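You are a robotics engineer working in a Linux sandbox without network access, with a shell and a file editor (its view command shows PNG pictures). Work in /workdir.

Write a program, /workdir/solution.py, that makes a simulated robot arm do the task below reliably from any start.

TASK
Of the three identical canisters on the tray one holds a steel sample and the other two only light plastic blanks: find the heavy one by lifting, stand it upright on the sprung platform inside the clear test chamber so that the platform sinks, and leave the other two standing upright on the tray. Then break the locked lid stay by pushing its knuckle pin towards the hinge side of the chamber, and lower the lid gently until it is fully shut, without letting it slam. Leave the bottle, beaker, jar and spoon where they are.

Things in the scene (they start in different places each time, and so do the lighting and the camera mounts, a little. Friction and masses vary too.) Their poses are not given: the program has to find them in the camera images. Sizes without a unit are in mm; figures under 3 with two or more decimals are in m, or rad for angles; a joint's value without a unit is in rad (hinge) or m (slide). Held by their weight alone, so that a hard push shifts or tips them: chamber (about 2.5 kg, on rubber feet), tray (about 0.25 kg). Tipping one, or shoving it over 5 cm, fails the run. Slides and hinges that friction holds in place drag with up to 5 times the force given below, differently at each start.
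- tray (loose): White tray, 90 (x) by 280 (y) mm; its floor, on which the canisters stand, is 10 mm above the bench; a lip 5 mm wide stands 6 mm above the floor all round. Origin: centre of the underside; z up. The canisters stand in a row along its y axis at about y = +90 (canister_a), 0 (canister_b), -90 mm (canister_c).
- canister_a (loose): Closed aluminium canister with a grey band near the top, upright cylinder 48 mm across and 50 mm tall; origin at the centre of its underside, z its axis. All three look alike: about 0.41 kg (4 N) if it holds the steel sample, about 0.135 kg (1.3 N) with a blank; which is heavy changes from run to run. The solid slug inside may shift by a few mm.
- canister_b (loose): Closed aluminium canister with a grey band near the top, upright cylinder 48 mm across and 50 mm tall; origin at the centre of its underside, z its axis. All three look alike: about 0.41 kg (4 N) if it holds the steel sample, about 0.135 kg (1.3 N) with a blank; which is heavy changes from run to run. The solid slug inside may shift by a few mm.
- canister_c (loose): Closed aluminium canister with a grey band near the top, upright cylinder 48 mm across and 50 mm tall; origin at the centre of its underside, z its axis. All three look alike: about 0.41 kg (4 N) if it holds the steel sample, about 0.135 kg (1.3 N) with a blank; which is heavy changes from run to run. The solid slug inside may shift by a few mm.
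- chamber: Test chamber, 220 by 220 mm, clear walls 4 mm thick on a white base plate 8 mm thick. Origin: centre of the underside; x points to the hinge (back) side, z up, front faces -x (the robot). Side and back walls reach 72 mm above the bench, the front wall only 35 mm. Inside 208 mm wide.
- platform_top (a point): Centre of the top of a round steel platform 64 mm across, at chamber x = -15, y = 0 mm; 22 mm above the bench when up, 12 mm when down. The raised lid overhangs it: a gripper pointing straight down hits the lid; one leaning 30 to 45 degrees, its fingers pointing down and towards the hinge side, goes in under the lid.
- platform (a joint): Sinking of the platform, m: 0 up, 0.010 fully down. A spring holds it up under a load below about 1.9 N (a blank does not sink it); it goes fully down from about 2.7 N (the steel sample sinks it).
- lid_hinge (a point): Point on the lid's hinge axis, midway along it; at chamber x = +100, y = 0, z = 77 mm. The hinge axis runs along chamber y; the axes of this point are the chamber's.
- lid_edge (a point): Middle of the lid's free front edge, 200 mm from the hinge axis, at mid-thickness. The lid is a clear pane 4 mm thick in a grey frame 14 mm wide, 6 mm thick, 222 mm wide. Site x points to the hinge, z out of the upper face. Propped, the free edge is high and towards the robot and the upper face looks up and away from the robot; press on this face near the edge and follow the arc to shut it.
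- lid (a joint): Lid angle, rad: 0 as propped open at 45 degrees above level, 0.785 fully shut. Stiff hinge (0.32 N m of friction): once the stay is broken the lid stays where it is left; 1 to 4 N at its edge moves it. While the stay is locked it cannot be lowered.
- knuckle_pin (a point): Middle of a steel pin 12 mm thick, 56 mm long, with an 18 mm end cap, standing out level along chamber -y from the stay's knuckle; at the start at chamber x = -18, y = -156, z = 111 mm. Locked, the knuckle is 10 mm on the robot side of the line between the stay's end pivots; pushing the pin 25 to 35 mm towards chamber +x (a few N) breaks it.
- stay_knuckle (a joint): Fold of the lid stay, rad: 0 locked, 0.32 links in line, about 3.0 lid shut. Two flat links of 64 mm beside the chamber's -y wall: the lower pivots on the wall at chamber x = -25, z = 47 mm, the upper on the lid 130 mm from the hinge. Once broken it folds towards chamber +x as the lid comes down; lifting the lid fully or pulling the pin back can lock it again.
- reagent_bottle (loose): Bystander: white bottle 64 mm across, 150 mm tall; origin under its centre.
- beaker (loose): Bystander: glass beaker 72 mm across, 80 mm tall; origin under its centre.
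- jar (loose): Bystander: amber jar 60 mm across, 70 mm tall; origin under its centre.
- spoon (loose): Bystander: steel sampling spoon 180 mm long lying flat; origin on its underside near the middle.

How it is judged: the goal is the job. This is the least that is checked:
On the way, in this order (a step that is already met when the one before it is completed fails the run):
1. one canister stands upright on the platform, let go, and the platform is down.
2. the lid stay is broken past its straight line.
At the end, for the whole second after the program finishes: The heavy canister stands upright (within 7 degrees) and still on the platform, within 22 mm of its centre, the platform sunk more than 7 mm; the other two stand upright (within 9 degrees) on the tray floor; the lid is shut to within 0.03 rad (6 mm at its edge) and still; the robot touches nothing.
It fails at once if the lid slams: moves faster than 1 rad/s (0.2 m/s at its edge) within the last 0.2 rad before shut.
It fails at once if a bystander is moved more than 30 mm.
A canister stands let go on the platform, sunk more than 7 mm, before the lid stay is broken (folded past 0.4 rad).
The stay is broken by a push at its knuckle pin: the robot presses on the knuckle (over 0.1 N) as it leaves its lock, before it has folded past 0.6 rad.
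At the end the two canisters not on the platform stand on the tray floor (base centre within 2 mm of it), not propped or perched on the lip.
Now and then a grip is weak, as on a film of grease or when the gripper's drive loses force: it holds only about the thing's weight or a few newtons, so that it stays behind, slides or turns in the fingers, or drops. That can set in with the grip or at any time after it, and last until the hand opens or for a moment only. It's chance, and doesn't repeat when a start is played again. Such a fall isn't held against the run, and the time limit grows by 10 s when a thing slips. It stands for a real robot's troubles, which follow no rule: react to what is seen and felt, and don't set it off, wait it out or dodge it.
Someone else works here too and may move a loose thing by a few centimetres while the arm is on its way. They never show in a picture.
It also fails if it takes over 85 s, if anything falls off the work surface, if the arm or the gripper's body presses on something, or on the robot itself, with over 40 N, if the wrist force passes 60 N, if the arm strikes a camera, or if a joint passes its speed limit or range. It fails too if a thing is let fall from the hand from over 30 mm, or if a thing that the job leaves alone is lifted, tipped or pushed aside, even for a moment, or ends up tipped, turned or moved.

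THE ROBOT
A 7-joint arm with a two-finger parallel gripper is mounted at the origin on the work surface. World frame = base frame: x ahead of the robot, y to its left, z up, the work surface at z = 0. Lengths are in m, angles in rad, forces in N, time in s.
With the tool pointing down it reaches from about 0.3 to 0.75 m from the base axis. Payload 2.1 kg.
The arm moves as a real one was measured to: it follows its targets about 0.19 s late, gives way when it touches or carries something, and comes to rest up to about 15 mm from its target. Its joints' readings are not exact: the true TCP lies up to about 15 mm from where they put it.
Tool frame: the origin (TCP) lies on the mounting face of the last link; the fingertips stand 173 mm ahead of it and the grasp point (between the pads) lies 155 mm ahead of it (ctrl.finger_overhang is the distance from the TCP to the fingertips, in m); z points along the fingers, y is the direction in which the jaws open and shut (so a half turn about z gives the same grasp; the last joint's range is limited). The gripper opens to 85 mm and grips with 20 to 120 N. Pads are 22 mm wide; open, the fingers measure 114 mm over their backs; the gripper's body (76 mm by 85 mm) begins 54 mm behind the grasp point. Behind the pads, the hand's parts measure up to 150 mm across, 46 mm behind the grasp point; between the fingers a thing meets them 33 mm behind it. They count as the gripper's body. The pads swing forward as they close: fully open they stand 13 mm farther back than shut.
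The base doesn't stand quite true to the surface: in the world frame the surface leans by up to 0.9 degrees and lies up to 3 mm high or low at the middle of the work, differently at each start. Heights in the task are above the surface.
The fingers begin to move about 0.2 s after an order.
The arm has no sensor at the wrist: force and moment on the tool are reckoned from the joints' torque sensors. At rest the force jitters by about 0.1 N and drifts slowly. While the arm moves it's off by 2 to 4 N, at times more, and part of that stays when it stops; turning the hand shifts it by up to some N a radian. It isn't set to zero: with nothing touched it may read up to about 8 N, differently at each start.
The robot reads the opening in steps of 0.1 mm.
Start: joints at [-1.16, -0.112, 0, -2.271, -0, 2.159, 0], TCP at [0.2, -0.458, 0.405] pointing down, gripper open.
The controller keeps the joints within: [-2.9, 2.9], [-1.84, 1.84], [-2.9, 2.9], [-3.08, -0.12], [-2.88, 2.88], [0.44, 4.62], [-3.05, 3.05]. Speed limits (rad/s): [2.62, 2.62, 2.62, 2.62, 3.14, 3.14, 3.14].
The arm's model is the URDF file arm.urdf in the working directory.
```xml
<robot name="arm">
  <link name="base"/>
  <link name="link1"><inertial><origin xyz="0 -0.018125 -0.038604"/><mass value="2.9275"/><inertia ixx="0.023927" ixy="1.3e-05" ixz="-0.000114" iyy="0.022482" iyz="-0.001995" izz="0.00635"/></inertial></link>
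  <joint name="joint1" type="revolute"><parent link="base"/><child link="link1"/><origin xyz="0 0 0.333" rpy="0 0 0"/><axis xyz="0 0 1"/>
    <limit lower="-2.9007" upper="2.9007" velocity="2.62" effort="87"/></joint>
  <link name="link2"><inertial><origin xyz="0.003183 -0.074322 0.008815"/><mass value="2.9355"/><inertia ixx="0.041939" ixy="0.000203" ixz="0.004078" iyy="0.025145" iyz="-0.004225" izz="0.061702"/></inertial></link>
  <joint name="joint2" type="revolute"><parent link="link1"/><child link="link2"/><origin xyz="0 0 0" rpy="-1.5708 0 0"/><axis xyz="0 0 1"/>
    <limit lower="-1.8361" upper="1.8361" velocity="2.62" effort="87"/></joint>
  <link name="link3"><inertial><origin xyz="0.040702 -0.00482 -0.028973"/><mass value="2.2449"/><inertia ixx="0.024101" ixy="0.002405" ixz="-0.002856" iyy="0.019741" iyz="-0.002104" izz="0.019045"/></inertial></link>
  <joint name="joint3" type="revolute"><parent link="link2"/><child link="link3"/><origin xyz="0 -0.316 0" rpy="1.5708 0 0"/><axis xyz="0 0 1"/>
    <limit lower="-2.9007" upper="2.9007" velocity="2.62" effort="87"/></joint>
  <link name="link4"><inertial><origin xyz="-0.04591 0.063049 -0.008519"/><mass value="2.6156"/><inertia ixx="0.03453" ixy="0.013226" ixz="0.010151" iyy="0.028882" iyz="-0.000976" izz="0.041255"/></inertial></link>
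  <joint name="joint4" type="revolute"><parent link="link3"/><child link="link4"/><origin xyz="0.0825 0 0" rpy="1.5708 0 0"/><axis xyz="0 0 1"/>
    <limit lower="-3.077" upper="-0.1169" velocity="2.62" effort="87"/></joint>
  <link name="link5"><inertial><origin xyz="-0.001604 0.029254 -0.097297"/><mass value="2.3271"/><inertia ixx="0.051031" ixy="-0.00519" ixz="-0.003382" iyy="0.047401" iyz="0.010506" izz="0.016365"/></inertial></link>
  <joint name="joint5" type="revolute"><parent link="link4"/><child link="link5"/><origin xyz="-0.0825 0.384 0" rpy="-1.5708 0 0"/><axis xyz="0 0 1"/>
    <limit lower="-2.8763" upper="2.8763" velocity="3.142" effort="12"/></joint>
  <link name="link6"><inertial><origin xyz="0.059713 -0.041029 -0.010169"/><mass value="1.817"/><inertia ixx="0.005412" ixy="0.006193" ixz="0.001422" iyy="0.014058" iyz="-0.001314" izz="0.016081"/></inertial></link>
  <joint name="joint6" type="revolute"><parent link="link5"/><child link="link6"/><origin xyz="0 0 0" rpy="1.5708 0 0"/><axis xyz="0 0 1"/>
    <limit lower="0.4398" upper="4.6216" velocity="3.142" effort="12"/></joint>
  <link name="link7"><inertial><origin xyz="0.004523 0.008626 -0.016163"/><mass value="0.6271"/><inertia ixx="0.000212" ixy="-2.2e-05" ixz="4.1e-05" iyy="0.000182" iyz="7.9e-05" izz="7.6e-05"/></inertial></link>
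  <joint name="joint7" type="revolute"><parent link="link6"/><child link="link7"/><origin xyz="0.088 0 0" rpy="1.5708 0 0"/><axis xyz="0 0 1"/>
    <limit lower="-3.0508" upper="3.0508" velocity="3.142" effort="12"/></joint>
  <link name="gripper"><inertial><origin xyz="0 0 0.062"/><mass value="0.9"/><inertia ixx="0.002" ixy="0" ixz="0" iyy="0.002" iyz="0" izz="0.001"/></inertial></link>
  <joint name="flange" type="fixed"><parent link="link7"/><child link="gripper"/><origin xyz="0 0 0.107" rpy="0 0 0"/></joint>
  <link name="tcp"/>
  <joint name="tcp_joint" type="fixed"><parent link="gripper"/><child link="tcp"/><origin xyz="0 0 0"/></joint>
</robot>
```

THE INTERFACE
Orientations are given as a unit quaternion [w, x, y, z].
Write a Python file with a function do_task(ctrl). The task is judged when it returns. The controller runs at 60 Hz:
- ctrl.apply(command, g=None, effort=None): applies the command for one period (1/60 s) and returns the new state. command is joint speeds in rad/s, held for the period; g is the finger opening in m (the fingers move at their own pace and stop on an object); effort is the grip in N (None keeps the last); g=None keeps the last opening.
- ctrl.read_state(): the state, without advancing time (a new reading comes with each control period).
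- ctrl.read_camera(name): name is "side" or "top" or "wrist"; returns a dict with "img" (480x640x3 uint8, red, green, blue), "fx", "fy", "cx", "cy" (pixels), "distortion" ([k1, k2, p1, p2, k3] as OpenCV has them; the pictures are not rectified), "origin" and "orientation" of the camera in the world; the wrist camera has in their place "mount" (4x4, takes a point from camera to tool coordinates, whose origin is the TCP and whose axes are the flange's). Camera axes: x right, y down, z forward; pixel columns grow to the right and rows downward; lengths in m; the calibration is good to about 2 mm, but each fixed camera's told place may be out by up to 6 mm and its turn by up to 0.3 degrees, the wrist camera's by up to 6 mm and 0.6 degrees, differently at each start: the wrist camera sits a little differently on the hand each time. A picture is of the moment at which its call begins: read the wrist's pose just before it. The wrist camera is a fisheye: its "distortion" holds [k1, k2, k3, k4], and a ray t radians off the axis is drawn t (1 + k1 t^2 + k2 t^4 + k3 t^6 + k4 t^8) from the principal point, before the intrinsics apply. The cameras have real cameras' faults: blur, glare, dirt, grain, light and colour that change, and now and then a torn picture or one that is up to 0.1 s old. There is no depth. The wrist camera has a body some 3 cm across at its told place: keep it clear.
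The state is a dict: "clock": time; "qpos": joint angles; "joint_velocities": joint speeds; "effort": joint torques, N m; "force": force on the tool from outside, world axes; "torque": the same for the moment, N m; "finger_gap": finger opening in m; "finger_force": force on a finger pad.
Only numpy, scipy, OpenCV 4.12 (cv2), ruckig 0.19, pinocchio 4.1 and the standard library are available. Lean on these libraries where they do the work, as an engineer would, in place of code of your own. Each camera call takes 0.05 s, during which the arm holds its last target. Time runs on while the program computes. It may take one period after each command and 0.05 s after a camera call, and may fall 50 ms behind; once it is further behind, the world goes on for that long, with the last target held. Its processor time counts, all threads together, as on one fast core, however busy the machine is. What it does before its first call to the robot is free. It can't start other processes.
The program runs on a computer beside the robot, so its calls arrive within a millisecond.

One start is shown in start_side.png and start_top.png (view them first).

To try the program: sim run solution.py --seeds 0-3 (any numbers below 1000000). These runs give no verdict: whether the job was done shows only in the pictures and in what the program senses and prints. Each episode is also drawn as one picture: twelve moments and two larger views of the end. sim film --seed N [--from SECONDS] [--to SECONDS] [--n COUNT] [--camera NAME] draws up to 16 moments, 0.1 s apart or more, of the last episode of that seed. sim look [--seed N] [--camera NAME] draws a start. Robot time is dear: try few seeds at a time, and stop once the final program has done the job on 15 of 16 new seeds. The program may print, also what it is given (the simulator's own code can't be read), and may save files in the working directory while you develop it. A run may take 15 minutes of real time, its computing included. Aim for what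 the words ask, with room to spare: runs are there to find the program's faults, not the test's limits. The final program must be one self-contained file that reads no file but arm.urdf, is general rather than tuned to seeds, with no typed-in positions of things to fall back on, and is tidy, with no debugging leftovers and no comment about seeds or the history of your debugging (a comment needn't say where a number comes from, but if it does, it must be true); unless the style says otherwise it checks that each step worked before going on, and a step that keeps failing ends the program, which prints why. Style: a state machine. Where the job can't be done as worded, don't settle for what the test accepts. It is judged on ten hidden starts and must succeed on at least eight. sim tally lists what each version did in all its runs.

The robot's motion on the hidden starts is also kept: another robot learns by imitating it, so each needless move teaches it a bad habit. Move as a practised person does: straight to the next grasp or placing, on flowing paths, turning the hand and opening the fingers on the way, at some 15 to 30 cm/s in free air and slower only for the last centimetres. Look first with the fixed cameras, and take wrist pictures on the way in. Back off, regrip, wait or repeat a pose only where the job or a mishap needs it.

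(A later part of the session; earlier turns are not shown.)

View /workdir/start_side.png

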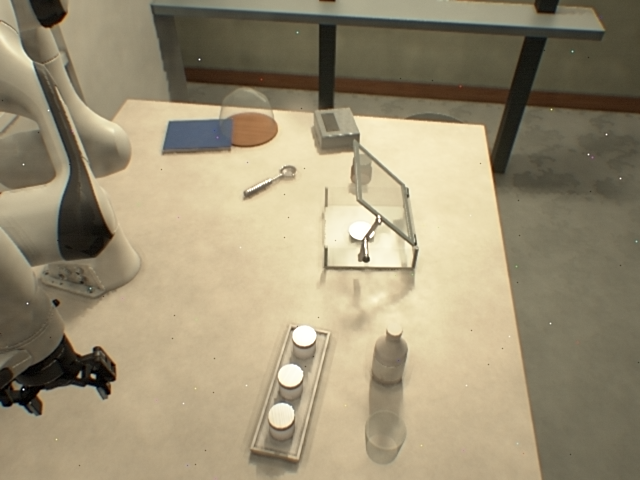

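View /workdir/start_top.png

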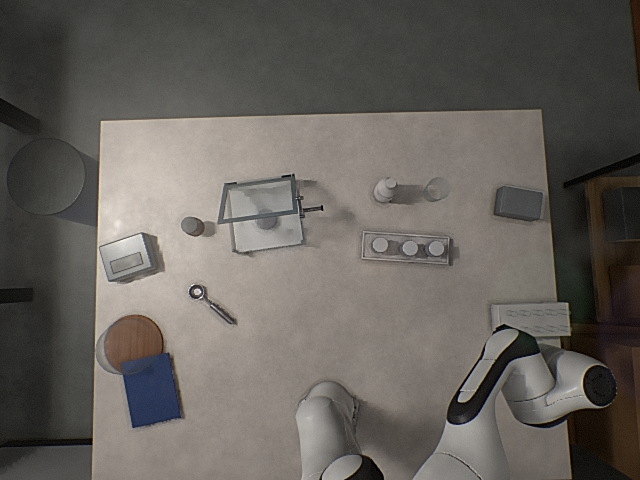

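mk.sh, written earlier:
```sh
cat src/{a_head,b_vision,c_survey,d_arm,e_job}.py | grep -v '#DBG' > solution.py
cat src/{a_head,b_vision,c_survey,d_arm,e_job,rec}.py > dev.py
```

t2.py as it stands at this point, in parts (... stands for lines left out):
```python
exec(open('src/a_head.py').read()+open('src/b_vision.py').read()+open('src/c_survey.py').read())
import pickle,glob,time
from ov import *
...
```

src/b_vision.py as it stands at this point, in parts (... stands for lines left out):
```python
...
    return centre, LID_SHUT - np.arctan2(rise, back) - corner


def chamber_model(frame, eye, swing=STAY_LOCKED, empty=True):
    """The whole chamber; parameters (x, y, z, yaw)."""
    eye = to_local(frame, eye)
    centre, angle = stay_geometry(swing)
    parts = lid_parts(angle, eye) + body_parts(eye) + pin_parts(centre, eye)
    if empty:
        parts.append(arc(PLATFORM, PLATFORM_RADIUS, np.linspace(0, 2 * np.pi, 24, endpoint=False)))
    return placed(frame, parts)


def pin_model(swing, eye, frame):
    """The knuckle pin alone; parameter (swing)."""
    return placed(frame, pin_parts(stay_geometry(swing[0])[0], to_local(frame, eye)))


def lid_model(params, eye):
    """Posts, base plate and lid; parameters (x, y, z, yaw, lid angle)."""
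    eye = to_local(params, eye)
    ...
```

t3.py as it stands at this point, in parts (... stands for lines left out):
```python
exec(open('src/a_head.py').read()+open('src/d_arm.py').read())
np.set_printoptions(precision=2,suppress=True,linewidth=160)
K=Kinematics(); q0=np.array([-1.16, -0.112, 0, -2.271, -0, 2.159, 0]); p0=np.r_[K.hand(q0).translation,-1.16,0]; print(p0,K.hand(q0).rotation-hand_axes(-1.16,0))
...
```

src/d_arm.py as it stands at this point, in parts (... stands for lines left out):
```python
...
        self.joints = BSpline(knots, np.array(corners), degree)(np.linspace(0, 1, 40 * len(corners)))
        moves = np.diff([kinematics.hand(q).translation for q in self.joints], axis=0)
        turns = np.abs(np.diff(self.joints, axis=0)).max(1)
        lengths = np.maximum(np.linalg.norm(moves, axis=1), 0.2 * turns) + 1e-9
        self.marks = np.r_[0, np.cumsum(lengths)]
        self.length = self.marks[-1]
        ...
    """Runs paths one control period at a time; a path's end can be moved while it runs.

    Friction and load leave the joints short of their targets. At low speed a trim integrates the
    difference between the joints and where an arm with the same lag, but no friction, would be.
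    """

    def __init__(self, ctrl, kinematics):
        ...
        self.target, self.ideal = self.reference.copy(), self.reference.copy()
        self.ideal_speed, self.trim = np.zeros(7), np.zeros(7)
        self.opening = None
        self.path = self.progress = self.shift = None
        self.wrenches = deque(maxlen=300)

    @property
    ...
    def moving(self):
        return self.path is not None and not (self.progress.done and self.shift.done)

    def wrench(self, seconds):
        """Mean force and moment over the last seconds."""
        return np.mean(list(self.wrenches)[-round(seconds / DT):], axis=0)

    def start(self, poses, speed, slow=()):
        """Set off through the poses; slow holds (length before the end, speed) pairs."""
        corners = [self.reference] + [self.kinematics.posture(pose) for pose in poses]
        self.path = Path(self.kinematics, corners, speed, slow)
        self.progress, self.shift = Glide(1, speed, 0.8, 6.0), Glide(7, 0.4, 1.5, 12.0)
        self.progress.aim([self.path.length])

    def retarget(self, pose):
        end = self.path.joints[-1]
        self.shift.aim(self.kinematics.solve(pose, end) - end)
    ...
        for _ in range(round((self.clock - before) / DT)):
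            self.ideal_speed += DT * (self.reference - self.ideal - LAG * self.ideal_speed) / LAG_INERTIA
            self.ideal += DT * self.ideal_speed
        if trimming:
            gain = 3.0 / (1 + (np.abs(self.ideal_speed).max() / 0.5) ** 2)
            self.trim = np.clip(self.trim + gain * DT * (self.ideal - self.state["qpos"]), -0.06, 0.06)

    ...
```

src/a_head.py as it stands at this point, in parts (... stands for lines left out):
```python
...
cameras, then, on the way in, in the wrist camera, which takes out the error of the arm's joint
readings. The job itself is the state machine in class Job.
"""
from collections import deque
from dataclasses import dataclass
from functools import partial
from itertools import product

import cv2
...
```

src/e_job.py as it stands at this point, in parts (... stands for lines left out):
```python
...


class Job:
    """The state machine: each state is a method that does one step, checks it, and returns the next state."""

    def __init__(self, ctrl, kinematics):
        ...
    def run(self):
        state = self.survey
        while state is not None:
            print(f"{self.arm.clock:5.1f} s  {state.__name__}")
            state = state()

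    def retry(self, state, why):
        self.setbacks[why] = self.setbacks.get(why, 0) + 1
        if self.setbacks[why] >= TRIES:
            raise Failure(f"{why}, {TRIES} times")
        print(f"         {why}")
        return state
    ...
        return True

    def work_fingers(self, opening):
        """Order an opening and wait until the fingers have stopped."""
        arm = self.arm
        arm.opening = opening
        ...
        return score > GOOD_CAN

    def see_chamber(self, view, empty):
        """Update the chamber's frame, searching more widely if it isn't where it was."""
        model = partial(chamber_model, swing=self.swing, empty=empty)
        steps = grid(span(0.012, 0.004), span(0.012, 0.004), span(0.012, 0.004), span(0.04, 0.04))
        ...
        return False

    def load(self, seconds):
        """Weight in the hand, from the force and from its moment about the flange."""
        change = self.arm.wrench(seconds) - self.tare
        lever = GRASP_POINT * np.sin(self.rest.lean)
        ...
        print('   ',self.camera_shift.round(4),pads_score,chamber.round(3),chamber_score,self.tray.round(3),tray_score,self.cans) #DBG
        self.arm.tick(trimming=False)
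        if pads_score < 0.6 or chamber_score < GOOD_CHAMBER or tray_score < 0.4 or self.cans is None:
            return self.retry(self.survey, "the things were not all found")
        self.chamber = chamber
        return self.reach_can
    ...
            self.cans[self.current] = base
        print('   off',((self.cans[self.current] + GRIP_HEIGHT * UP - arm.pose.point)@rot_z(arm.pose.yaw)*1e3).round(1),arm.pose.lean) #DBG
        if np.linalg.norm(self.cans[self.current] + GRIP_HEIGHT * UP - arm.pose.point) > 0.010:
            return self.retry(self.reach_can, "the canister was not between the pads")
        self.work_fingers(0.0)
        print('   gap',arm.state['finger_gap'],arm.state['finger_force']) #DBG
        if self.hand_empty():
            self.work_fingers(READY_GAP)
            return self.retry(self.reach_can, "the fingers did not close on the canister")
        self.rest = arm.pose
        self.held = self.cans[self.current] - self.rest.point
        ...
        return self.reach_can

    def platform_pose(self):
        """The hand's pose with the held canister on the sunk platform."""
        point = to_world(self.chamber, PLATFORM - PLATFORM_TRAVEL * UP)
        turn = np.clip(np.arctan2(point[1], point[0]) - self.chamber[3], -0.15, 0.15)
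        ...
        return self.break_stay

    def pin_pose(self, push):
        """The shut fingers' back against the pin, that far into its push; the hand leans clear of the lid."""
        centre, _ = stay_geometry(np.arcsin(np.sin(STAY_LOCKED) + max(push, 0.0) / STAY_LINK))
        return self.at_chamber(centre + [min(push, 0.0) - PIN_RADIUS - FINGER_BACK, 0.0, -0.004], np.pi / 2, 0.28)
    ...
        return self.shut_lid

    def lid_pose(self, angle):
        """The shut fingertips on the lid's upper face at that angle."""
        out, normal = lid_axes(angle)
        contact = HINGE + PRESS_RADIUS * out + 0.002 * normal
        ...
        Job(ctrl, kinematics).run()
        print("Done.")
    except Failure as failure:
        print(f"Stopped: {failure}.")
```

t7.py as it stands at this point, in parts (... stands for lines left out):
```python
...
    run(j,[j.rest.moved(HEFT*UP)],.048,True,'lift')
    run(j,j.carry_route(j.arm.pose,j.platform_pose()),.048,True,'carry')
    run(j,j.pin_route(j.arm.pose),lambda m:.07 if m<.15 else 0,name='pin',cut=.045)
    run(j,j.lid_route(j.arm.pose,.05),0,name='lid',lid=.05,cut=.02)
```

```bash
cd /workdir; python3 - <<'E'
s=open('src/b_vision.py').read()
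s=s.replace('''def chamber_model(frame, eye, swing=STAY_LOCKED, empty=True):
    """The whole chamber; parameters (x, y, z, yaw)."""
    eye = to_local(frame, eye)
    centre, angle = stay_geometry(swing)
''','''def chamber_model(frame, eye, empty=True):
    """The whole chamber; parameters (x, y, z, yaw) and, if the stay may be broken, its swing."""
    eye = to_local(frame, eye)
    centre, angle = stay_geometry(frame[4] if len(frame) > 4 else STAY_LOCKED)
''')
a=s.index("def pin_model");b=s.index("def lid_model");s=s[:a]+s[b:]
open('src/b_vision.py','w').write(s)
s=open('src/d_arm.py').read()
s=s.replace("0.2 * turns","0.16 * turns")
s=s.replace('''        if trimming:
            gain''','''        if self.moving and self.clock < self.started + 0.25:
            self.trim *= 0.85
        elif trimming:
            gain''')
s=s.replace('''        self.progress.aim([self.path.length])
''','''        self.progress.aim([self.path.length])
        self.started = self.clock
''')
s=s.replace('''self.shift = None
''','''self.shift = self.started = None
''')
s=s.replace('''but no friction, would be.
''','''but no friction, would be;
    it fades out as each new path begins.
''')
s=s.replace('''    def wrench(self, seconds):
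        """Mean force and moment over the last seconds."""
        return np.mean(list(self.wrenches)[-round(seconds / DT):], axis=0)
''','''    def wrench(self, seconds, ago=0.0):
        """Mean force and moment over that many seconds, ending some time ago."""
        end = len(self.wrenches) - round(ago / DT)
        return np.mean(list(islice(self.wrenches, max(end - round(seconds / DT), 0), end)), axis=0)
''')
s=s.replace("self.wrenches = deque(maxlen=300)",'self.wrenches = deque([np.r_[self.state["force"], self.state["torque"]]] * 180, maxlen=180)')
open('src/d_arm.py','w').write(s)
s=open('src/a_head.py').read()
s=s.replace("import product","import islice, product")
open('src/a_head.py','w').write(s)
E
cat > src/e_job.py <<'E'
# ---------------------------------------------------------------- the job

CRUISE, NEAR, CREEP = 0.26, 0.06, 0.035
LEAN, LEAST_LEAN = 0.67, 0.63    # lets the hand in under the raised lid, so canisters are gripped leaning
SLANT = 0.35                     # of the way down to a canister in the open
GRIP_HEIGHT = 0.040              # keeps the knuckles above the neighbouring canisters
READY_GAP = 0.070                # lets the fingers in between the canisters
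CARRY_HEIGHT = 0.132             # takes a held canister over the chamber's corner posts
HEFT = 0.035
HEAVY = (1.3 + 4.0) / 2          # between a blank's weight and the sample's
REVERSAL = 2.0                   # the force reading lags the motion: this much more load going up than going down
FINGER_BACK, FINGERTIP_HALF, FINGERTIP_AHEAD = 0.0145, 0.008, 0.0184    # of the shut fingers
PIN_PUSH = 0.030
STAY_BROKEN = 0.38               # swing of the lower link, well past the straight line
PRESS_RADIUS, PRESS_SIDE = 0.178, -0.060
GOOD_CAN, GOOD_CHAMBER = 0.42, 0.50
BUMP = 20.0
TRIES = 4

# Points on the hand, from the grasp point in the tool's axes.
HAND_HULL = np.array([[x, side * y, z] for side in (-1, 1) for x, y, z in
                      [(-0.038, 0.045, -0.125), (0.03, 0.045, -0.155), (-0.02, 0.08, -0.105), (-0.02, 0.075, -0.04)]])
HELD_HULL = np.vstack([HAND_HULL, grid([-0.046], [-0.026, 0.026], [0.016]), grid([-0.012], [-0.04, 0.04], [0.018])])
SHUT_HULL = np.vstack([HAND_HULL, grid([-0.012], [-0.016, 0.016], [0.02])])
FINGER_BACKS = grid([-0.012, 0.0, 0.012], [-0.05, 0.05], [-0.03, -0.015, 0.0, 0.008])
KNUCKLES = grid([0.02], [-0.07, 0.07], [-0.10, -0.07, -0.04])


class Failure(Exception):
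    pass


class Job:
    """The state machine: each state is a method that does one step, checks it, and returns the next state."""

    def __init__(self, ctrl, kinematics):
        self.ctrl = ctrl
        self.arm = Arm(ctrl, kinematics)
        self.setbacks = Counter()
        self.camera_shift = np.zeros(3)
        self.chamber = None
        self.swing = STAY_LOCKED
        self.cans = None        # where each canister's base last stood
        self.homes = {}         # where each stood on the tray
        self.weights = {}
        self.blanks = set()     # those that did not sink the platform
        self.current = 0
        self.tare = None        # force and moment with the hand empty, going down
        self.rest = None        # the hand's pose as it gripped
        self.held = None        # the held canister's base, from the grasp point

    def run(self):
        state = self.survey
        while state is not None:
            print(f"{self.arm.clock:5.1f} s  {state.__name__}")
            state = state()

    def retry(self, state, why):
        self.setbacks[why] += 1
        if self.setbacks[why] >= TRIES:
            raise Failure(f"{why}, {TRIES} times")
        print(f"         {why}")
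        return state

    # ---- moving and feeling

    def follow(self, look=None, marks=(), stop=None):
        """Run the started path. Returns False, with the arm braked, on a bump, on stop(), or with the goal unseen.

        look() is called as each mark (a distance from the path's end) is passed. It gives the
        corrected goal, or None to be called again.
        """
        arm = self.arm
        marks, misses, free = list(marks), 0, None
        while arm.moving:
            arm.tick()
            if free is None and arm.clock > arm.started + 0.5:
                free = arm.wrench(0.1)[:3]
            bumped = free is not None and np.linalg.norm(arm.wrench(0.05)[:3] - free) > BUMP
            if bumped or (stop is not None and stop()) or (misses == 3 and not marks):
                arm.brake()
                return False
            if marks and arm.remaining < marks[0]:
                goal = look()
                misses = misses % 3 + 1 if goal is None else 0
                if goal is not None:
                    arm.retarget(goal)
                if misses in (0, 3):
                    marks.pop(0)
        return True

    def work_fingers(self, opening):
        """Order an opening and wait until the fingers have stopped."""
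        arm = self.arm
        arm.opening = opening
        arm.wait(0.25)
        gaps = deque(maxlen=4)
        for _ in range(90):
            arm.tick(trimming=False)
            gaps.append(arm.state["finger_gap"])
            if len(gaps) == gaps.maxlen and np.ptp(gaps) < 0.0004:
                break

    def hand_empty(self):
        return abs(self.arm.state["finger_gap"] - 2 * CAN_RADIUS) > 0.008

    def load(self, seconds):
        """Weight in the hand, from the force and from its moment about the flange."""
        change = self.arm.wrench(seconds) - self.tare
        lever = GRASP_POINT * np.sin(self.rest.lean)
        print('   load',round(-change[2],2),round(change[3:] @ rot_z(self.rest.yaw)[:, 1] / lever,2),round(seconds,2)) #DBG
        return (-change[2] + change[3:] @ rot_z(self.rest.yaw)[:, 1] / lever) / 2

    # ---- seeing

    def wrist_view(self):
        hand = self.arm.kinematics.hand(self.ctrl.read_state()["qpos"]).homogeneous
        shot = self.ctrl.read_camera("wrist")
        mount = np.array(shot["mount"])
        mount[:3, 3] -= self.camera_shift + GRASP_POINT * UP
        return View(shot, hand @ mount)

    def hide_hand(self, view, hull):
        hand = self.arm.hand
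        view.hide(hull @ hand.rotation.T + hand.translation)
        return view

    def see_can(self, view, guess, reach):
        """The base of an upright canister near the guess, or None."""
        steps = grid(span(reach, 0.003), span(reach, 0.003), [0.0])
        base, score = search(view, can_model, guess, grid([0.0], [0.0], span(0.007, 0.007)), steps, [0.02] * 3)
        print('   can',((base-guess)*1e3).round(1),round(score,2),round(self.arm.clock,2)) #DBG
        return base if score > GOOD_CAN else None

    def see_can_at_rest(self, guess):
        for _ in range(3):
            base = self.see_can(self.wrist_view(), guess, 0.012)
            if base is not None:
                return base
        return None

    def see_row(self, view):
        """Shift all three canisters as one, for the error of the fixed cameras or a moved tray."""
        steps = grid(span(0.024, 0.004), span(0.048, 0.004), span(0.012, 0.006))
        shift, score = search(view, partial(row_model, bases=self.cans), np.zeros(3),
                              grid([-0.024, 0.024], [0.0], [0.0]), steps, [0.03] * 3)
        print('   row',(shift*1e3).round(1),round(score,2)) #DBG
        if score > GOOD_CAN:
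            self.cans = self.cans + shift

    def see_held_can(self, view):
        """Update how the canister sits in the hand; False if it isn't seen there."""
        point = self.arm.pose.point
        steps = grid(span(0.006, 0.003), span(0.004, 0.002), span(0.010, 0.002))
        base, score = search(view, can_model, point + self.held, grid([0.0], [0.0], [0.0, -0.018]), steps,
                             [0.005, 0.005, 0.02])
        print('   held',((base-point)*1e3).round(1),round(score,2),round(self.arm.clock,2)) #DBG
        if score > GOOD_CAN:
            self.held = base - point
        return score > GOOD_CAN

    def see_chamber(self, view, empty):
        """Update the chamber's frame, searching more widely if it isn't where it was."""
        model = partial(chamber_model, empty=empty)
        steps = grid(span(0.012, 0.004), span(0.012, 0.004), span(0.012, 0.004), span(0.04, 0.04))
        for reach, needed in ((0.0, GOOD_CHAMBER + 0.12), (0.028, GOOD_CHAMBER)):
            tiles = grid(span(reach, 0.028), span(reach, 0.028), [0.0], [0.0])
            frame, score = search(view, model, self.chamber, tiles, steps, [0.02, 0.02, 0.01, 0.03])
            print('   chamber',reach,((frame-self.chamber)*1e3).round(1),round(score,2),round(self.arm.clock,2)) #DBG
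            if score > needed:
                self.chamber = frame
                return True
        return False

    def see_stay(self, view):
        """Update the stay's swing and the chamber's frame, all but its height, which can't be told from above."""
        guess = np.r_[self.chamber, self.swing]
        steps = grid(span(0.012, 0.004), span(0.012, 0.004), [0.0], span(0.03, 0.03), span(0.06, 0.06))
        swings = grid([0.0], [0.0], [0.0], [0.0], np.array([STAY_LOCKED, 0.3, 0.48, 0.66]) - self.swing)
        for reach, needed in ((0.0, GOOD_CHAMBER + 0.08), (0.028, GOOD_CHAMBER)):
            shifts = grid(span(reach, 0.028), span(reach, 0.028), [0.0], [0.0], [0.0])
            found, score = search(view, partial(chamber_model, empty=False), guess, shifts if reach else swings,
                                  steps, [0.02, 0.02, 0.0005, 0.03, 0.3])
            print('   stay',reach,((found-guess)*1e3).round(1),found[4].round(2),round(score,2),round(self.arm.clock,2)) #DBG
            if score > needed:
                self.chamber, self.swing = found[:4], found[4]
                return True
        return False

    # ---- poses and routes

    def in_chamber(self, point):
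        return np.abs(to_local(self.chamber, point)[:2]).max() < 0.11

    def at_chamber(self, point, turn, lean):
        return Pose(to_world(self.chamber, np.asarray(point, float)), self.chamber[3] + turn, lean)

    def under_lid(self, point, lean):
        turn = np.clip(np.arctan2(point[1], point[0]) - self.chamber[3], -0.15, 0.15)
        return Pose(point, self.chamber[3] + turn, lean)

    def grip_pose(self):
        """Fingers pointing away from the robot's base, turned as far as neighbours and the knuckle pin demand."""
        point = self.cans[self.current] + GRIP_HEIGHT * UP
        if self.in_chamber(point):
            return self.under_lid(point, LEAN)
        others = np.delete(self.cans, self.current, axis=0)
        pin_end = to_world(self.chamber, stay_geometry(self.swing)[0] - [0.0, PIN_LENGTH / 2, 0.0])
        bearing = np.arctan2(point[1], point[0])
        lean = Pose(point, bearing, LEAN).back(0.04, SLANT).reachable().lean

        def merit(pose):
            backs = point + FINGER_BACKS @ pose.axes.T
            room = np.linalg.norm(backs[:, None, :2] - others[:, :2], axis=2).min() - CAN_RADIUS
            room_at_pin = np.linalg.norm(point + KNUCKLES @ pose.axes.T - pin_end, axis=1).min()
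            return min(room, 0.012) + 0.5 * min(room_at_pin, 0.04) - 0.012 * abs(pose.yaw - bearing)

        return max((Pose(point, bearing + turn, lean) for turn in span(0.3, 0.1)), key=merit)

    def platform_pose(self):
        """The hand's pose with the held canister on the sunk platform."""
        point = to_world(self.chamber, PLATFORM - (PLATFORM_TRAVEL + 0.002) * UP) - self.held[2] * UP
        return self.under_lid(point, max(self.rest.lean, LEAST_LEAN))

    def doorway(self, outside, inside):
        """Waypoints from above a pose in the open, round the stay, to the chamber's open front."""
        x, y, _ = to_local(self.chamber, outside.point)
        route = [outside.moved((self.chamber[2] + CARRY_HEIGHT - 0.008 - outside.point[2]) * UP)]
        if y < -0.12:
            corner = [min(x, -0.13), max(y, -0.2), CARRY_HEIGHT]
            route.append(self.at_chamber(corner, outside.yaw / 2 - self.chamber[3], inside.lean))
        return route + [self.at_chamber([-0.13, -0.02, CARRY_HEIGHT], inside.yaw - self.chamber[3], inside.lean)]

    def reach_route(self, here, goal):
        slant = goal.lean if self.in_chamber(goal.point) else SLANT
        if self.in_chamber(here.point):
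            route = [here.back(0.05)] if self.in_chamber(goal.point) else [here.back(0.11)]
        elif here.point[2] < goal.point[2] + 0.03:
            route = [here.back(0.06, SLANT)]
        else:
            route = []
        far = np.linalg.norm(here.point - goal.point) > 0.25
        return route + [goal.back(0.11 if far else 0.07, slant), goal.back(0.04, slant), goal]

    def carry_route(self, here, goal):
        route = [] if self.in_chamber(here.point) else self.doorway(here, goal)
        return route + [goal.moved(0.045 * UP - 0.005 * rot_z(goal.yaw)[:, 0]), goal.moved(0.02 * UP), goal]

    def pin_pose(self, push):
        """The shut fingers' back against the pin, that far into its push; the hand leans clear of the lid."""
        centre, _ = stay_geometry(np.arcsin(np.sin(STAY_LOCKED) + max(push, 0.0) / STAY_LINK))
        return self.at_chamber(centre + [min(push, 0.0) - PIN_RADIUS - FINGER_BACK, 0.0, -0.004], np.pi / 2, 0.28)

    def pin_route(self, here):
        if self.in_chamber(here.point) and here.lean > 0.4:
            route = [here.back(0.12), self.at_chamber([-0.135, -0.12, 0.17], 0.9, 0.15)]
        elif here.point[2] > 0.2:
            route = [self.at_chamber([-0.08, -0.175, 0.28], np.pi / 2, 0.15)]
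        else:
            route = []
        return route + [self.pin_pose(-0.04).back(0.04)] + [self.pin_pose(push) for push in (-0.015, 0.01, PIN_PUSH)]

    def lid_pose(self, angle):
        """The shut fingertips on the lid's upper face at that angle."""
        out, normal = lid_axes(angle)
        contact = HINGE + PRESS_RADIUS * out + 0.002 * normal
        return self.at_chamber(contact + [FINGERTIP_HALF, PRESS_SIDE, FINGERTIP_AHEAD], np.pi / 2, 0.0)

    def lid_route(self, here):
        """From beside the pin, up past the lid's side and over its face."""
        aside = here.moved(-0.02 * rot_z(self.chamber[3])[:, 0]).back(0.012)
        return [aside, self.at_chamber([-0.02, -0.175, 0.275], np.pi / 2, 0.12), self.lid_pose(-0.05).moved(0.045 * UP)]

    # ---- states

    def survey(self):
        """Find the chamber and the canisters in the fixed cameras, and the wrist camera's seat on the hand."""
        views = [View(self.ctrl.read_camera(name)) for name in ("top", "side")]
        self.camera_shift, pads_score = match_pads(self.ctrl.read_camera("wrist"))
        self.chamber, chamber_score = find_frame(views, chamber_model)
        tray, _ = find_frame(views, tray_model)
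        self.cans = find_cans(views, tray)
        print('   ',self.camera_shift.round(4),round(pads_score,2),self.chamber.round(3),round(chamber_score,2),tray.round(3),round(_,2)) #DBG
        self.arm.tick(trimming=False)
        if pads_score < 0.6 or chamber_score < 0.4 or self.cans is None:
            return self.retry(self.survey, "the things were not all found")
        return self.reach_can

    def reach_can(self):
        arm, goal = self.arm, self.grip_pose()
        arm.opening = READY_GAP
        arm.start(self.reach_route(arm.pose, goal), CRUISE, [(0.04, NEAR)])

        def look():
            view = self.wrist_view()
            if self.current not in self.homes:
                self.see_row(view)
            base = self.see_can(view, self.cans[self.current], 0.036)
            if base is None:
                return None
            self.cans[self.current] = base
            return Pose(base + GRIP_HEIGHT * UP, goal.yaw, goal.lean)

        if not self.follow(look, [mark for mark in (0.19, 0.085) if mark < arm.remaining - 0.07] + [0.04]):
            return self.retry(self.find_can, "the way in to the canister was not clear")
        arm.wait(0.15, trimming=True)
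        self.tare = arm.wrench(0.9)
        return self.grip_can

    def grip_can(self):
        arm = self.arm
        base = self.see_can(self.wrist_view(), self.cans[self.current], 0.012)
        if base is not None:
            self.cans[self.current] = base
        print('   off',((self.cans[self.current] + GRIP_HEIGHT * UP - arm.pose.point)@rot_z(arm.pose.yaw)*1e3).round(1),round(arm.pose.lean,2)) #DBG
        if np.linalg.norm(self.cans[self.current] + GRIP_HEIGHT * UP - arm.pose.point) > 0.011:
            return self.retry(self.reach_can, "the canister was not between the pads")
        self.work_fingers(0.0)
        if self.hand_empty():
            return self.retry(self.find_can, "the fingers did not close on the canister")
        self.rest = arm.pose
        self.held = self.cans[self.current] - self.rest.point
        self.homes.setdefault(self.current, self.rest.point * [1, 1, 0] + self.cans[self.current] * UP)
        return self.lift_can

    def lift_can(self):
        """The force reading is only true on average while the arm moves, so the weight is taken on the way up."""
        arm, gripped_at = self.arm, self.held[2]
        arm.start([self.rest.moved(HEFT * UP)], 0.042)
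        aloft = 0.0
        while arm.moving or aloft == 0.0 and arm.clock < arm.started + 2.0:
            arm.tick()
            aloft += DT * (arm.pose.point[2] > self.rest.point[2] + 0.003)
        arm.wait(0.1, trimming=True)
        weight = self.load(aloft + 0.1) - REVERSAL
        if self.hand_empty():
            return self.retry(self.find_can, "the canister slipped out of the fingers")
        if not any(self.see_held_can(self.wrist_view()) for _ in range(2)) or self.held[2] < gripped_at - 0.007:
            return self.retry(self.put_down_to_regrip, "the canister slid in the fingers")
        if self.current in self.blanks:
            return self.return_can
        if self.weights.get(self.current, 0.0) > HEAVY:
            return self.carry_can
        self.weights[self.current] = weight
        print(f"         canister {self.current} weighs {weight:.1f} N going up")
        return self.carry_can if weight > HEAVY + 0.5 else self.return_can

    def put_down_to_regrip(self):
        arm = self.arm
        height = max(self.cans[self.current][2] - self.held[2], self.rest.point[2])
        arm.start([self.rest.moved((height - self.rest.point[2]) * UP)], CREEP)
        carrying = arm.wrench(0.3)[2]
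        self.follow(stop=lambda: self.hand_empty() or arm.wrench(0.1)[2] > carrying + 8)
        return self.find_can

    def return_can(self):
        """Stand the canister where it was, weighing it again on the way down."""
        arm, here = self.arm, self.arm.pose
        home = self.homes[self.current] - (self.held[2] + 0.0015) * UP
        hefted = np.linalg.norm((home - here.point)[:2]) < 0.012
        if hefted:
            goal = Pose(home, self.rest.yaw, self.rest.lean)
            arm.start([goal], 0.045)
        else:
            goal = Pose(home, np.arctan2(home[1], home[0]), self.rest.lean)
            way_out = self.doorway(goal, here)[::-1] if self.in_chamber(here.point) else [goal.moved(0.07 * UP)]
            arm.start([here.moved(0.02 * UP)] + way_out + [goal.moved(0.03 * UP), goal], CRUISE, [(0.025, CREEP)])
        sinking, weighed = 0.0, not hefted or self.current in self.blanks

        def stop():
            nonlocal sinking, weighed
            height = arm.pose.point[2]
            sinking += DT * (height < here.point[2] - 0.002)
            if not weighed and height < home[2] + 0.011:
                weighed = True
                self.weights[self.current] = (self.weights[self.current] + self.load(sinking)) / 2
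                print(f"         canister {self.current} weighs {self.weights[self.current]:.1f} N both ways")
            return self.hand_empty() or (weighed and self.is_sample(self.current))

        if not self.follow(stop=stop):
            if self.hand_empty() or not self.is_sample(self.current):
                return self.retry(self.find_can, "the canister was not brought down to the tray")
            return self.carry_can
        arm.wait(0.1, trimming=True)
        self.work_fingers(READY_GAP)
        base = self.see_can_at_rest(self.homes[self.current])
        if base is None or abs(base[2] - self.homes[self.current][2]) > 0.006:
            return self.retry(self.find_can, "the canister does not stand on the tray")
        self.cans[self.current] = base
        return self.choose_can

    def is_sample(self, can):
        return can not in self.blanks and self.weights[can] > HEAVY

    def choose_can(self):
        """The next one not yet weighed; after that, the heaviest that the platform has not turned down."""
        left = [can for can in range(3) if can not in self.blanks]
        if not left:
            raise Failure("no canister sinks the platform")
        self.current = max(left, key=lambda can: self.weights.get(can, np.inf))
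        if self.current in self.weights:
            self.weights[self.current] = np.inf
        return self.reach_can

    def find_can(self):
        """After a mishap: open the hand and look for the canister below and around it."""
        arm = self.arm
        self.work_fingers(READY_GAP)
        arm.wait(0.2)
        view = self.wrist_view()
        for c in ('side','top'): self.ctrl.read_camera(c) #DBG
        others = np.delete(self.cans, self.current, axis=0)
        centre = arm.pose.point * [1, 1, 0] + self.cans[:, 2].min() * UP
        steps = grid(span(0.021, 0.003), span(0.021, 0.003), span(0.012, 0.004))
        found = [best_step(view, can_model, centre + tile, steps, 1.0)
                 for tile in grid(span(0.12, 0.04), span(0.16, 0.04), [0.0])]
        found = [match for match in found if np.linalg.norm((others - match[0])[:, :2], axis=1).min() > 0.035]
        found = sorted(found, key=lambda match: -match[1])[:5]
        base, score = max((search(view, can_model, base, np.zeros((1, 3)), steps / 2, [0.02] * 3) for base, _ in found),
                          key=lambda match: match[1])
        print('   found',base.round(3),round(score,2),arm.pose.point.round(3)) #DBG
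        if score < GOOD_CAN:
            return self.retry(self.find_can, "the canister was not found standing")
        self.cans[self.current] = base
        return self.reach_can

    def carry_can(self):
        arm = self.arm
        arm.start(self.carry_route(arm.pose, self.platform_pose()), CRUISE, [(0.08, 0.14), (0.022, CREEP)])

        def look():
            view = self.wrist_view()
            if arm.remaining < 0.1:
                self.see_held_can(view)
            return self.platform_pose() if self.see_chamber(self.hide_hand(view, HELD_HULL), empty=True) else None

        marks = [mark for mark in (0.25, 0.15) if mark < arm.remaining - 0.07] + [0.07]
        if self.follow(look, marks, self.hand_empty):
            arm.wait(0.1, trimming=True)
            return self.release_can
        if self.hand_empty():
            return self.retry(self.find_can, "the canister slipped out of the fingers")
        return self.retry(self.carry_can, "the way in to the platform was not clear")

    def release_can(self):
        """Let go and see whether the platform stays down: under a blank it springs back."""
        held_at = self.arm.pose.point + self.held
        self.work_fingers(READY_GAP)
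        base = self.see_can_at_rest(held_at)
        if base is None:
            return self.retry(self.find_can, "the canister does not stand on the platform")
        self.cans[self.current] = base
        off = to_local(self.chamber, base) - (PLATFORM - PLATFORM_TRAVEL * UP)
        print('   placed',(off*1e3).round(1),'rise',((base-held_at)[2]*1e3).round(1)) #DBG
        if np.linalg.norm(off[:2]) > 0.014:
            return self.retry(self.reach_can, "the canister stands off the platform's centre")
        if off[2] + (base - held_at)[2] > 0.009:
            self.blanks.add(self.current)
            return self.retry(self.grip_can, "the platform did not sink")
        return self.break_stay

    def break_stay(self):
        arm, start = self.arm, self.arm.pose.point
        arm.start(self.pin_route(arm.pose), CRUISE, [(PIN_PUSH + 0.045, 0.12), (PIN_PUSH + 0.015, 0.05)])

        def shut_fingers_once_clear():
            if np.linalg.norm(arm.pose.point - start) > 0.06:
                arm.opening = 0.0
            return False

        def look():
            view = self.hide_hand(self.wrist_view(), SHUT_HULL)
            return self.pin_pose(PIN_PUSH) if self.see_chamber(view, empty=False) else None

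        if not self.follow(look, [0.12, 0.065], shut_fingers_once_clear):
            return self.retry(self.break_stay, "the way to the knuckle pin was not clear")
        arm.wait(0.15, trimming=True)
        short = to_local(self.chamber, self.pin_pose(PIN_PUSH).point)[0] - to_local(self.chamber, arm.pose.point)[0]
        print('   pushed short',round(short*1e3,1),arm.wrench(.1).round(1)) #DBG
        if short > 0.010:
            return self.retry(self.break_stay, "the knuckle pin did not give way")
        self.swing = np.arcsin(np.sin(STAY_LOCKED) + (PIN_PUSH - short) / STAY_LINK)
        return self.shut_lid

    def shut_lid(self):
        """Check the stay on the way up, then press the lid down along its arc until it is felt to land."""
        arm = self.arm
        first, last = stay_geometry(self.swing)[1] - 0.05, LID_SHUT + 0.07
        stroke = PRESS_RADIUS * (last - first)
        arm.start(self.lid_route(arm.pose) + [self.lid_pose(angle) for angle in np.linspace(first, last, 7)],
                  CRUISE, [(stroke + 0.012, 0.075), (0.035, CREEP)])

        def look():
            return self.lid_pose(last) if self.see_stay(self.hide_hand(self.wrist_view(), SHUT_HULL)) else None

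        followed = self.follow(look, [stroke + 0.11, stroke + 0.05], lambda: self.swing < STAY_BROKEN or self.lid_landed())
        if self.swing < STAY_BROKEN:
            return self.retry(self.break_stay, "the stay is still locked")
        print('   lid',followed,((arm.pose.point-self.lid_pose(LID_SHUT).point)*1e3).round(1),arm.wrench(.1).round(1)) #DBG
        return self.leave

    def lid_landed(self):
        arm = self.arm
        low = arm.pose.point[2] < self.lid_pose(LID_SHUT).point[2] + 0.012
        return low and arm.wrench(0.07)[2] > arm.wrench(0.5, ago=0.4)[2] + 5.0

    def leave(self):
        """Lift the hand clear and see that the lid is shut."""
        arm = self.arm
        arm.start([arm.pose.moved(0.07 * UP)], CRUISE)
        self.follow()
        guess = np.r_[self.chamber, LID_SHUT]
        steps = grid(span(0.021, 0.003), span(0.021, 0.003), [0.0], [0.0], span(0.06, 0.02))
        tiles = grid([0.0], [0.0], [0.0], [0.0], -np.arange(0.0, LID_SHUT, 0.13))
        found, score = search(View(self.ctrl.read_camera("side")), lid_model, guess, tiles, steps, [0.02, 0.02, 0.005, 0.05, 0.2])
        print('   final',((found-guess)*1e3).round(1),round(score,2)) #DBG
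        return None


def do_task(ctrl):
    kinematics = Kinematics()
    try:
        Job(ctrl, kinematics).run()
        print("Done.")
    except Failure as failure:
        print(f"Stopped: {failure}.")
E
sed -i 's/import deque/import Counter, deque/' src/a_head.py; sed -i 's/j.lid_route(j.arm.pose,.05),0/j.lid_route(j.arm.pose)+[j.lid_pose(0),j.lid_pose(.1)],0/; s/cut=.02)/cut=.045)/; s/clock=0)/clock=0,force=0*UP,torque=0*UP)/' t7.py; python3 t7.py | tail -12; bash mk.sh; sim run dev.py --seeds 3-6
```

```text
[0.62, 0.2, 0, 0.15] [0.5, -0.26, 0, 0.18]
 reach  {'cans': 12} L=0.48 q4min=-2.70 q5=0.44 yawerr=0.02 leanerr=0.00 roll=-0.001 t=0.002
 lift   {'cans': 10} L=0.04 q4min=-2.61 q5=0.29 yawerr=0.03 leanerr=0.00 roll=-0.001 t=0.001
 carry  {'lid': 21, 'walls': 23, 'cans': 17} L=0.58 q4min=-2.87 q5=0.47 yawerr=0.00 leanerr=0.00 roll=-0.000 t=0.004
 pin    {'lid': 31, 'walls': 34, 'pin': 19, 'stay': 23} L=0.47 q4min=-2.57 q5=0.34 yawerr=0.00 leanerr=-0.00 roll=-0.000 t=0.004
 lid    {'lid': 24, 'walls': 34, 'pin': 1, 'stay': 10} L=0.32 q4min=-1.89 q5=0.31 yawerr=-0.00 leanerr=0.00 roll=-0.000 t=0.003
[0.62, 0.13, 0, -0.15] [0.47, -0.24, 0, 0]
 reach  {'cans': 14} L=0.44 q4min=-2.64 q5=0.66 yawerr=0.04 leanerr=0.00 roll=-0.002 t=0.003
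 lift   {'cans': 12} L=0.04 q4min=-2.56 q5=0.43 yawerr=0.05 leanerr=0.00 roll=-0.002 t=0.001
 carry  {'lid': 21, 'walls': 19, 'pin': 58, 'stay': 58, 'cans': 15} L=0.61 q4min=-2.86 q5=0.62 yawerr=0.03 leanerr=0.00 roll=-0.002 t=0.004
 pin    {'lid': 31, 'walls': 33, 'pin': 19, 'stay': 23} L=0.45 q4min=-2.63 q5=0.42 yawerr=0.00 leanerr=-0.00 roll=-0.000 t=0.005
 lid    {'lid': 24, 'walls': 34, 'pin': 1, 'stay': 9} L=0.32 q4min=-2.11 q5=0.38 yawerr=-0.00 leanerr=0.00 roll=-0.000 t=0.004
seed 3: ran (30.07 s, 0.77 s of it while the program computed)
  peaks (forces smoothed over 0.04 s; joint_speed as a share of its limit): {'wrist_N': 16.65, 'joint_speed': 0.53}; upsets: ['chamber was moved 25 mm at 16.8 s']
  printed:
      0.0 s  survey
        [ 0.0009  0.001  -0.0059] 0.84 [ 0.555  0.134 -0.     0.02 ] 0.61 [ 0.447 -0.249 -0.    -0.169] 0.62
      0.9 s  reach_can
       row [ 1.7 -3.1 -6.5] 0.53
       can [ 1.5 -1.3  1.2] 0.55 1.93
       row [1.6 1.4 2.6] 0.6
       can [-0.5  0.4  1. ] 0.59 2.47
       row [0.4 0.5 0.6] 0.65
       can [ 0.1  0.2 -0.2] 0.63 2.97
      3.9 s  grip_can
       can [-0.1  0.2 -0.3] 0.65 3.93
       off [-1.9 -0.   1.9] 0.67
      4.4 s  lift_can
       load 3.58 3.64 0.55
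       held [ -0.7   0.9 -38.2] 0.52 5.47
             canister 0 weighs 1.6 N going up
      5.5 s  return_can
       load 0.93 1.64 0.48
             canister 0 weighs 1.4 N both ways
       can [ 0.3 -0.7  0.3] 0.63 7.03
      7.0 s  choose_can
      7.0 s  reach_can
       row [0.3 0.2 0.2] 0.6
       can [ 2.1  0.1 -0.1] 0.6 7.77
       row [1.8 0.6 1.2] 0.62
       can [-0.4 -0.6  0.4] 0.6 8.27
      9.3 s  grip_can
       can [-2.2  0.9  0.2] 0.7 9.28
       off [-2.9  1.1  5.8] 0.67
      9.8 s  lift_can
       load 3.56 3.68 0.55
       held [ -3.2   1.9 -34.8] 0.54 10.75
             canister 1 weighs 1.6 N going up
     10.8 s  return_can
       load 1.38 2.03 0.48
             canister 1 weighs 1.7 N both ways
       can [-6.   1.5 -0.5] 0.7 12.3
     12.3 s  choose_can
     12.3 s  reach_can
       row [0.3 0.  0.1] 0.66
       can [ 2.4  1.4 -1.4] 0.7 13.03
       row [ 2.7 -1.   0.8] 0.67
       can [-2.2  0.3  1.3] 0.7 13.62
     14.6 s  grip_can
       can [-2.3  1.1  0.2] 0.68 14.63
       off [-3.5  1.5  5. ] 0.67
     15.1 s  lift_can
       load 5.79 6.96 0.45
       held [ -3.4   2.1 -34.9] 0.47 16.1
             canister 2 weighs 4.4 N going up
     16.1 s  carry_can
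       chamber 0.0 [-7.7 18.9  1.6 43.5] 0.67 17.18
       chamber 0.0 [  0.1   1.6   3.3 -24.9] 0.91 17.62
       held [ -3.7  -0.3 -34.6] 0.64 18.07
       chamber 0.0 [ 3.9  7.5 -2.2  0.1] 0.86 18.07
     19.5 s  release_can
       can [-1.7  0.4 -4.7] 0.61 19.9
       placed [-0.3  1.  -1.3] rise -4.7
     19.9 s  break_stay
       chamber 0.0 [ 2.  -1.9 -8.3 -6.9] 0.73 21.57
       chamber 0.0 [ -1.6  -0.1   4.8 -28.4] 0.8 21.97
       pushed short 1.4 [-6.8 -2.4  2.7 -0.5  1.3  0.5]
     23.5 s  shut_lid
       stay 0.0 [-0.3 -4.6 -0.1 25.  -8.3] 0.58 0.73 24.53
       stay 0.0 [-1.2  2.2  0.  -3.2 63.8] 0.65 0.69 24.92
       lid False [-2.3 -0.7  3.2] [-4.7 -5.5 14.7 -0.8  1.   0.1]
     27.9 s  leave
       final [-7.8 -6.2  3.9 -3.8  7.3] 0.6
    Done.
    rec 66065
seed 4: ran (30.24 s, 0.82 s of it while the program computed)
  peaks (forces smoothed over 0.04 s; joint_speed as a share of its limit): {'wrist_N': 9.97, 'joint_speed': 0.51}
  printed:
      0.0 s  survey
        [0.0004 0.0009 0.0012] 0.8 [ 0.605  0.162 -0.    -0.133] 0.61 [ 0.471 -0.246  0.    -0.149] 0.61
      1.0 s  reach_can
       row [ 8.6 -9.  -1. ] 0.56
       can [-1.6 -0.9  5.7] 0.61 2.09
       row [2.7 0.1 2.7] 0.64
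       can [-0.4  0.7  1. ] 0.58 2.62
       row [0.5 1.2 1. ] 0.67
       can [ 2.2 -1.8 -1.1] 0.66 3.08
      4.0 s  grip_can
       can [-1.3  2.2  0.6] 0.67 3.99
       off [-4.2 -0.3  2.8] 0.67
      4.5 s  lift_can
       load 3.38 2.79 0.57
       held [ -3.9   3.5 -37.3] 0.5 5.53
             canister 0 weighs 1.1 N going up
      5.5 s  return_can
       load 1.04 0.43 0.5
             canister 0 weighs 0.9 N both ways
       can [-1.6  2.2  0.1] 0.69 7.11
      7.1 s  choose_can
      7.1 s  reach_can
       row [ 1.9  1.4 -0.3] 0.59
       can [-2.2 -1.6  3. ] 0.67 7.86
       row [2.1 1.3 1.3] 0.66
       can [ 0.2 -0.6  0.5] 0.77 8.43
      9.5 s  grip_can
       can [-2.5  1.2  0.7] 0.72 9.46
       off [-4.3  0.4  4.7] 0.67
      9.9 s  lift_can
       load 3.45 3.41 0.55
       held [ -1.8   1.5 -37.4] 0.55 10.94
             canister 1 weighs 1.4 N going up
     10.9 s  return_can
       load 1.4 1.21 0.45
             canister 1 weighs 1.4 N both ways
       can [-2.4  2.2 -0.1] 0.7 12.47
     12.5 s  choose_can
     12.5 s  reach_can
       row [ 0.1 -0.3 -0.1] 0.7
       can [-1.2  0.1  0.5] 0.7 13.21
       row [ 3.1 -0.8  1. ] 0.74
       can [-3.4  0.5  1.7] 0.73 13.69
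     14.7 s  grip_can
       can [-1.5  1.   0.4] 0.71 14.71
       off [-2.8  1.8  5. ] 0.67
     15.2 s  lift_can
       load 6.31 7.53 0.43
       held [ -3.1   1.2 -35.1] 0.45 16.16
             canister 2 weighs 4.9 N going up
     16.2 s  carry_can
       chamber 0.0 [ 9.6 -1.3  5.4 16.4] 0.78 17.38
       chamber 0.0 [-3.4 -4.6  5.1  8.7] 0.91 17.81
       held [ -3.1  -0.1 -35.2] 0.58 18.29
       chamber 0.0 [ 6.3  4.1 -4.9 -2.3] 0.63 18.29
     19.7 s  release_can
       can [-2.1  0.1 -2.2] 0.8 20.14
       placed [-0.1  1.2  1.2] rise -2.2
     20.1 s  break_stay
       chamber 0.0 [ 0.9  1.5 -5.  -4.2] 0.78 21.79
       chamber 0.0 [ -2.9  -1.5   2.7 -15. ] 0.75 22.21
       pushed short -1.0 [-0.4 -0.4  1.  -0.5  0.3  0.1]
     23.7 s  shut_lid
       stay 0.0 [ 0.2 -3.6 -0.1 16.1 27.6] 0.66 0.74 24.82
       stay 0.0 [ 0.5  1.6 -0.1 -4.3 25.5] 0.69 0.7 25.19
       lid False [-2.  -0.7  5.3] [-1.6  0.   7.7 -0.2  0.8  0.2]
     28.1 s  leave
       final [ -12.9  -17.4   -1.6   29.1 -134.2] 0.45
    Done.
    rec 47156
seed 5: ran (25.12 s, 0.78 s of it while the program computed)
  peaks (forces smoothed over 0.04 s; joint_speed as a share of its limit): {'wrist_N': 13.62, 'joint_speed': 0.52}
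  printed:
      0.0 s  survey
        [-0.0027 -0.0003 -0.0004] 0.8 [ 0.597  0.185 -0.    -0.071] 0.65 [ 0.439 -0.246  0.    -0.174] 0.68
      0.9 s  reach_can
       row [ 0.2 -8.1 -2. ] 0.58
       can [ 2.5 -0.1 -2.1] 0.58 1.83
       row [2.  2.  1.9] 0.62
       can [-0.3 -0.2  0.8] 0.67 2.37
       row [ 1.1  1.  -0.4] 0.67
       can [ 0.2 -0.3  0.4] 0.67 2.77
      3.7 s  grip_can
       can [-0.5  0.4  0.2] 0.67 3.72
       off [-2.4 -0.1  2.6] 0.67
      4.2 s  lift_can
       load 2.9 2.57 0.57
       held [ -1.    1.3 -37.5] 0.61 5.25
             canister 0 weighs 0.7 N going up
      5.2 s  return_can
       load 0.73 -1.05 0.5
             canister 0 weighs 0.3 N both ways
       can [0.1 0.4 0.1] 0.69 6.82
      6.8 s  choose_can
      6.8 s  reach_can
       row [-0.   0.5 -0.1] 0.61
       can [ 1.9  0.5 -1.2] 0.62 7.57
       row [1.3 1.1 0.7] 0.72
       can [-0.2 -0.   0.4] 0.66 8.13
      9.2 s  grip_can
       can [-0.6  0.2  0.4] 0.63 9.17
       off [-2.  -1.   4.9] 0.67
      9.7 s  lift_can
       load 6.45 7.33 0.45
       held [ -0.6   0.8 -35.6] 0.59 10.65
             canister 1 weighs 4.9 N going up
     10.7 s  carry_can
       chamber 0.0 [ 9.6 -0.   6.1 13.4] 0.75 12.25
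       chamber 0.0 [ -1.8  -1.8   3.3 -15.6] 0.96 12.68
       held [  0.9   1.2 -37.2] 0.55 13.13
       chamber 0.0 [ 3.9  1.8 -4.7 18.8] 0.77 13.13
     14.6 s  release_can
       can [-4.6 -1.3 -1.9] 0.65 14.98
       placed [0.9 2.3 1.7] rise -1.9
     15.0 s  break_stay
       chamber 0.0 [  2.2  -0.5  -7.7 -11. ] 0.73 16.62
       chamber 0.0 [-3.9 -2.3  4.  -3.8] 0.84 17.02
       pushed short 0.4 [ -4.3 -10.2   2.6  -3.4   1.    1.9]
     18.6 s  shut_lid
       stay 0.0 [ 0.  -2.9 -0.1  3.4 22.1] 0.63 0.69 19.63
       stay 0.0 [ 0.7  1.  -0.  -4.3 30. ] 0.66 0.68 20.0
       lid False [-4.6 -0.8  5.1] [-4.5 -9.1 12.1 -2.8  1.4  1.5]
     22.9 s  leave
       final [-14.    9.5  -2.6  11.7   5.7] 0.65
    Done.
    rec 28006
seed 6: ran (30.07 s, 0.8 s of it while the program computed)
  peaks (forces smoothed over 0.04 s; joint_speed as a share of its limit): {'wrist_N': 13.84, 'joint_speed': 0.53}
  printed:
      0.0 s  survey
        [ 0.0014 -0.0007 -0.0078] 0.79 [ 0.586  0.151 -0.    -0.046] 0.55 [ 0.506 -0.23   0.    -0.073] 0.54
      1.0 s  reach_can
       row [ -0.7 -11.1  -0.8] 0.56
       can [2.6 1.1 2.3] 0.62 2.12
       row [2.  0.6 3.3] 0.65
       can [-1.2  0.2  0.9] 0.58 2.63
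       row [0.8 0.9 0.7] 0.7
       can [ 0.7 -0.6 -0.5] 0.63 3.1
      4.0 s  grip_can
       can [-2.7  2.1  0.9] 0.62 4.05
       off [-5.6  0.4  2.8] 0.67
      4.5 s  lift_can
       load 2.82 1.54 0.55
       held [ -2.6   2.  -37.8] 0.54 5.58
             canister 0 weighs 0.2 N going up
      5.6 s  return_can
       load 0.72 1.56 0.48
             canister 0 weighs 0.7 N both ways
       can [-2.3  1.6  0.1] 0.56 7.15
      7.2 s  choose_can
      7.2 s  reach_can
       row [-0.1  0.3  0.2] 0.64
       can [0.8 0.2 0.1] 0.61 7.92
       row [1.7 1.  1.8] 0.7
       can [-0.1 -0.2 -0. ] 0.6 8.42
      9.4 s  grip_can
       can [-1.9  0.9  0.9] 0.62 9.38
       off [-3.3 -2.   5.8] 0.67
      9.8 s  lift_can
       load 3.26 2.22 0.55
       held [ -3.8   1.9 -35.3] 0.46 10.87
             canister 1 weighs 0.7 N going up
     10.9 s  return_can
       load 1.08 1.17 0.5
             canister 1 weighs 0.9 N both ways
       can [-2.4  0.9 -0.3] 0.62 12.43
     12.4 s  choose_can
     12.4 s  reach_can
       row [ 0.6  0.1 -0.2] 0.63
       can [ 1.8  1.2 -1.6] 0.69 13.15
       row [ 3.3 -0.9  0.9] 0.65
       can [-4.1  0.6  1.5] 0.58 13.62
     14.7 s  grip_can
       can [-0.9  0.7  0.2] 0.64 14.65
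       off [-2.3  1.8  4.6] 0.67
     15.1 s  lift_can
       load 6.18 4.67 0.45
       held [ -2.7   1.3 -35.1] 0.54 16.12
             canister 2 weighs 3.4 N going up
     16.1 s  carry_can
       chamber 0.0 [ 4.1 -3.5  4.9 22.3] 0.77 17.23
       chamber 0.0 [ 2.3  1.  -1.7  3.2] 0.8 17.68
       held [ -2.4   0.2 -35.5] 0.56 18.13
       chamber 0.0 [ 0.5 -1.2  4.6 26.8] 0.5 18.13
       chamber 0.028 [ 0.5 -1.2  4.6 26.8] 0.5 18.13
     19.5 s  release_can
       can [-3.7 -1.5 -3.9] 0.68 19.97
       placed [-2.1  1.  -1. ] rise -3.9
     20.0 s  break_stay
       chamber 0.0 [  0.1  -0.9  -5.2 -30.9] 0.75 21.6
       chamber 0.0 [-3.5 -2.2  0.7  4.6] 0.72 22.0
       pushed short 1.6 [-11.6  -4.1   2.   -1.    2.5  -0.5]
     23.5 s  shut_lid
       stay 0.0 [ 1.6 -1.6 -0.1 -9.5 72.9] 0.66 0.66 24.58
       stay 0.0 [ 1.   1.7  0.  -7.8 17.8] 0.68 0.56 24.97
       stay 0.028 [ 1.   1.7  0.  -7.6 18.1] 0.68 0.56 24.97
       lid False [-4.7  0.1  4.8] [-13.1  -3.7  12.7  -0.8   2.7  -1.3]
     27.9 s  leave
       final [-6.2 10.6 -3.6  8.9 -5.9] 0.7
    Done.
    rec 31558
seed 3 drawn, picture: /workdir/pics/film_27_3.png
seed 4 drawn, picture: /workdir/pics/film_27_4.png
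seed 5 drawn, picture: /workdir/pics/film_27_5.png
seed 6 drawn, picture: /workdir/pics/film_27_6.png
4 run
```

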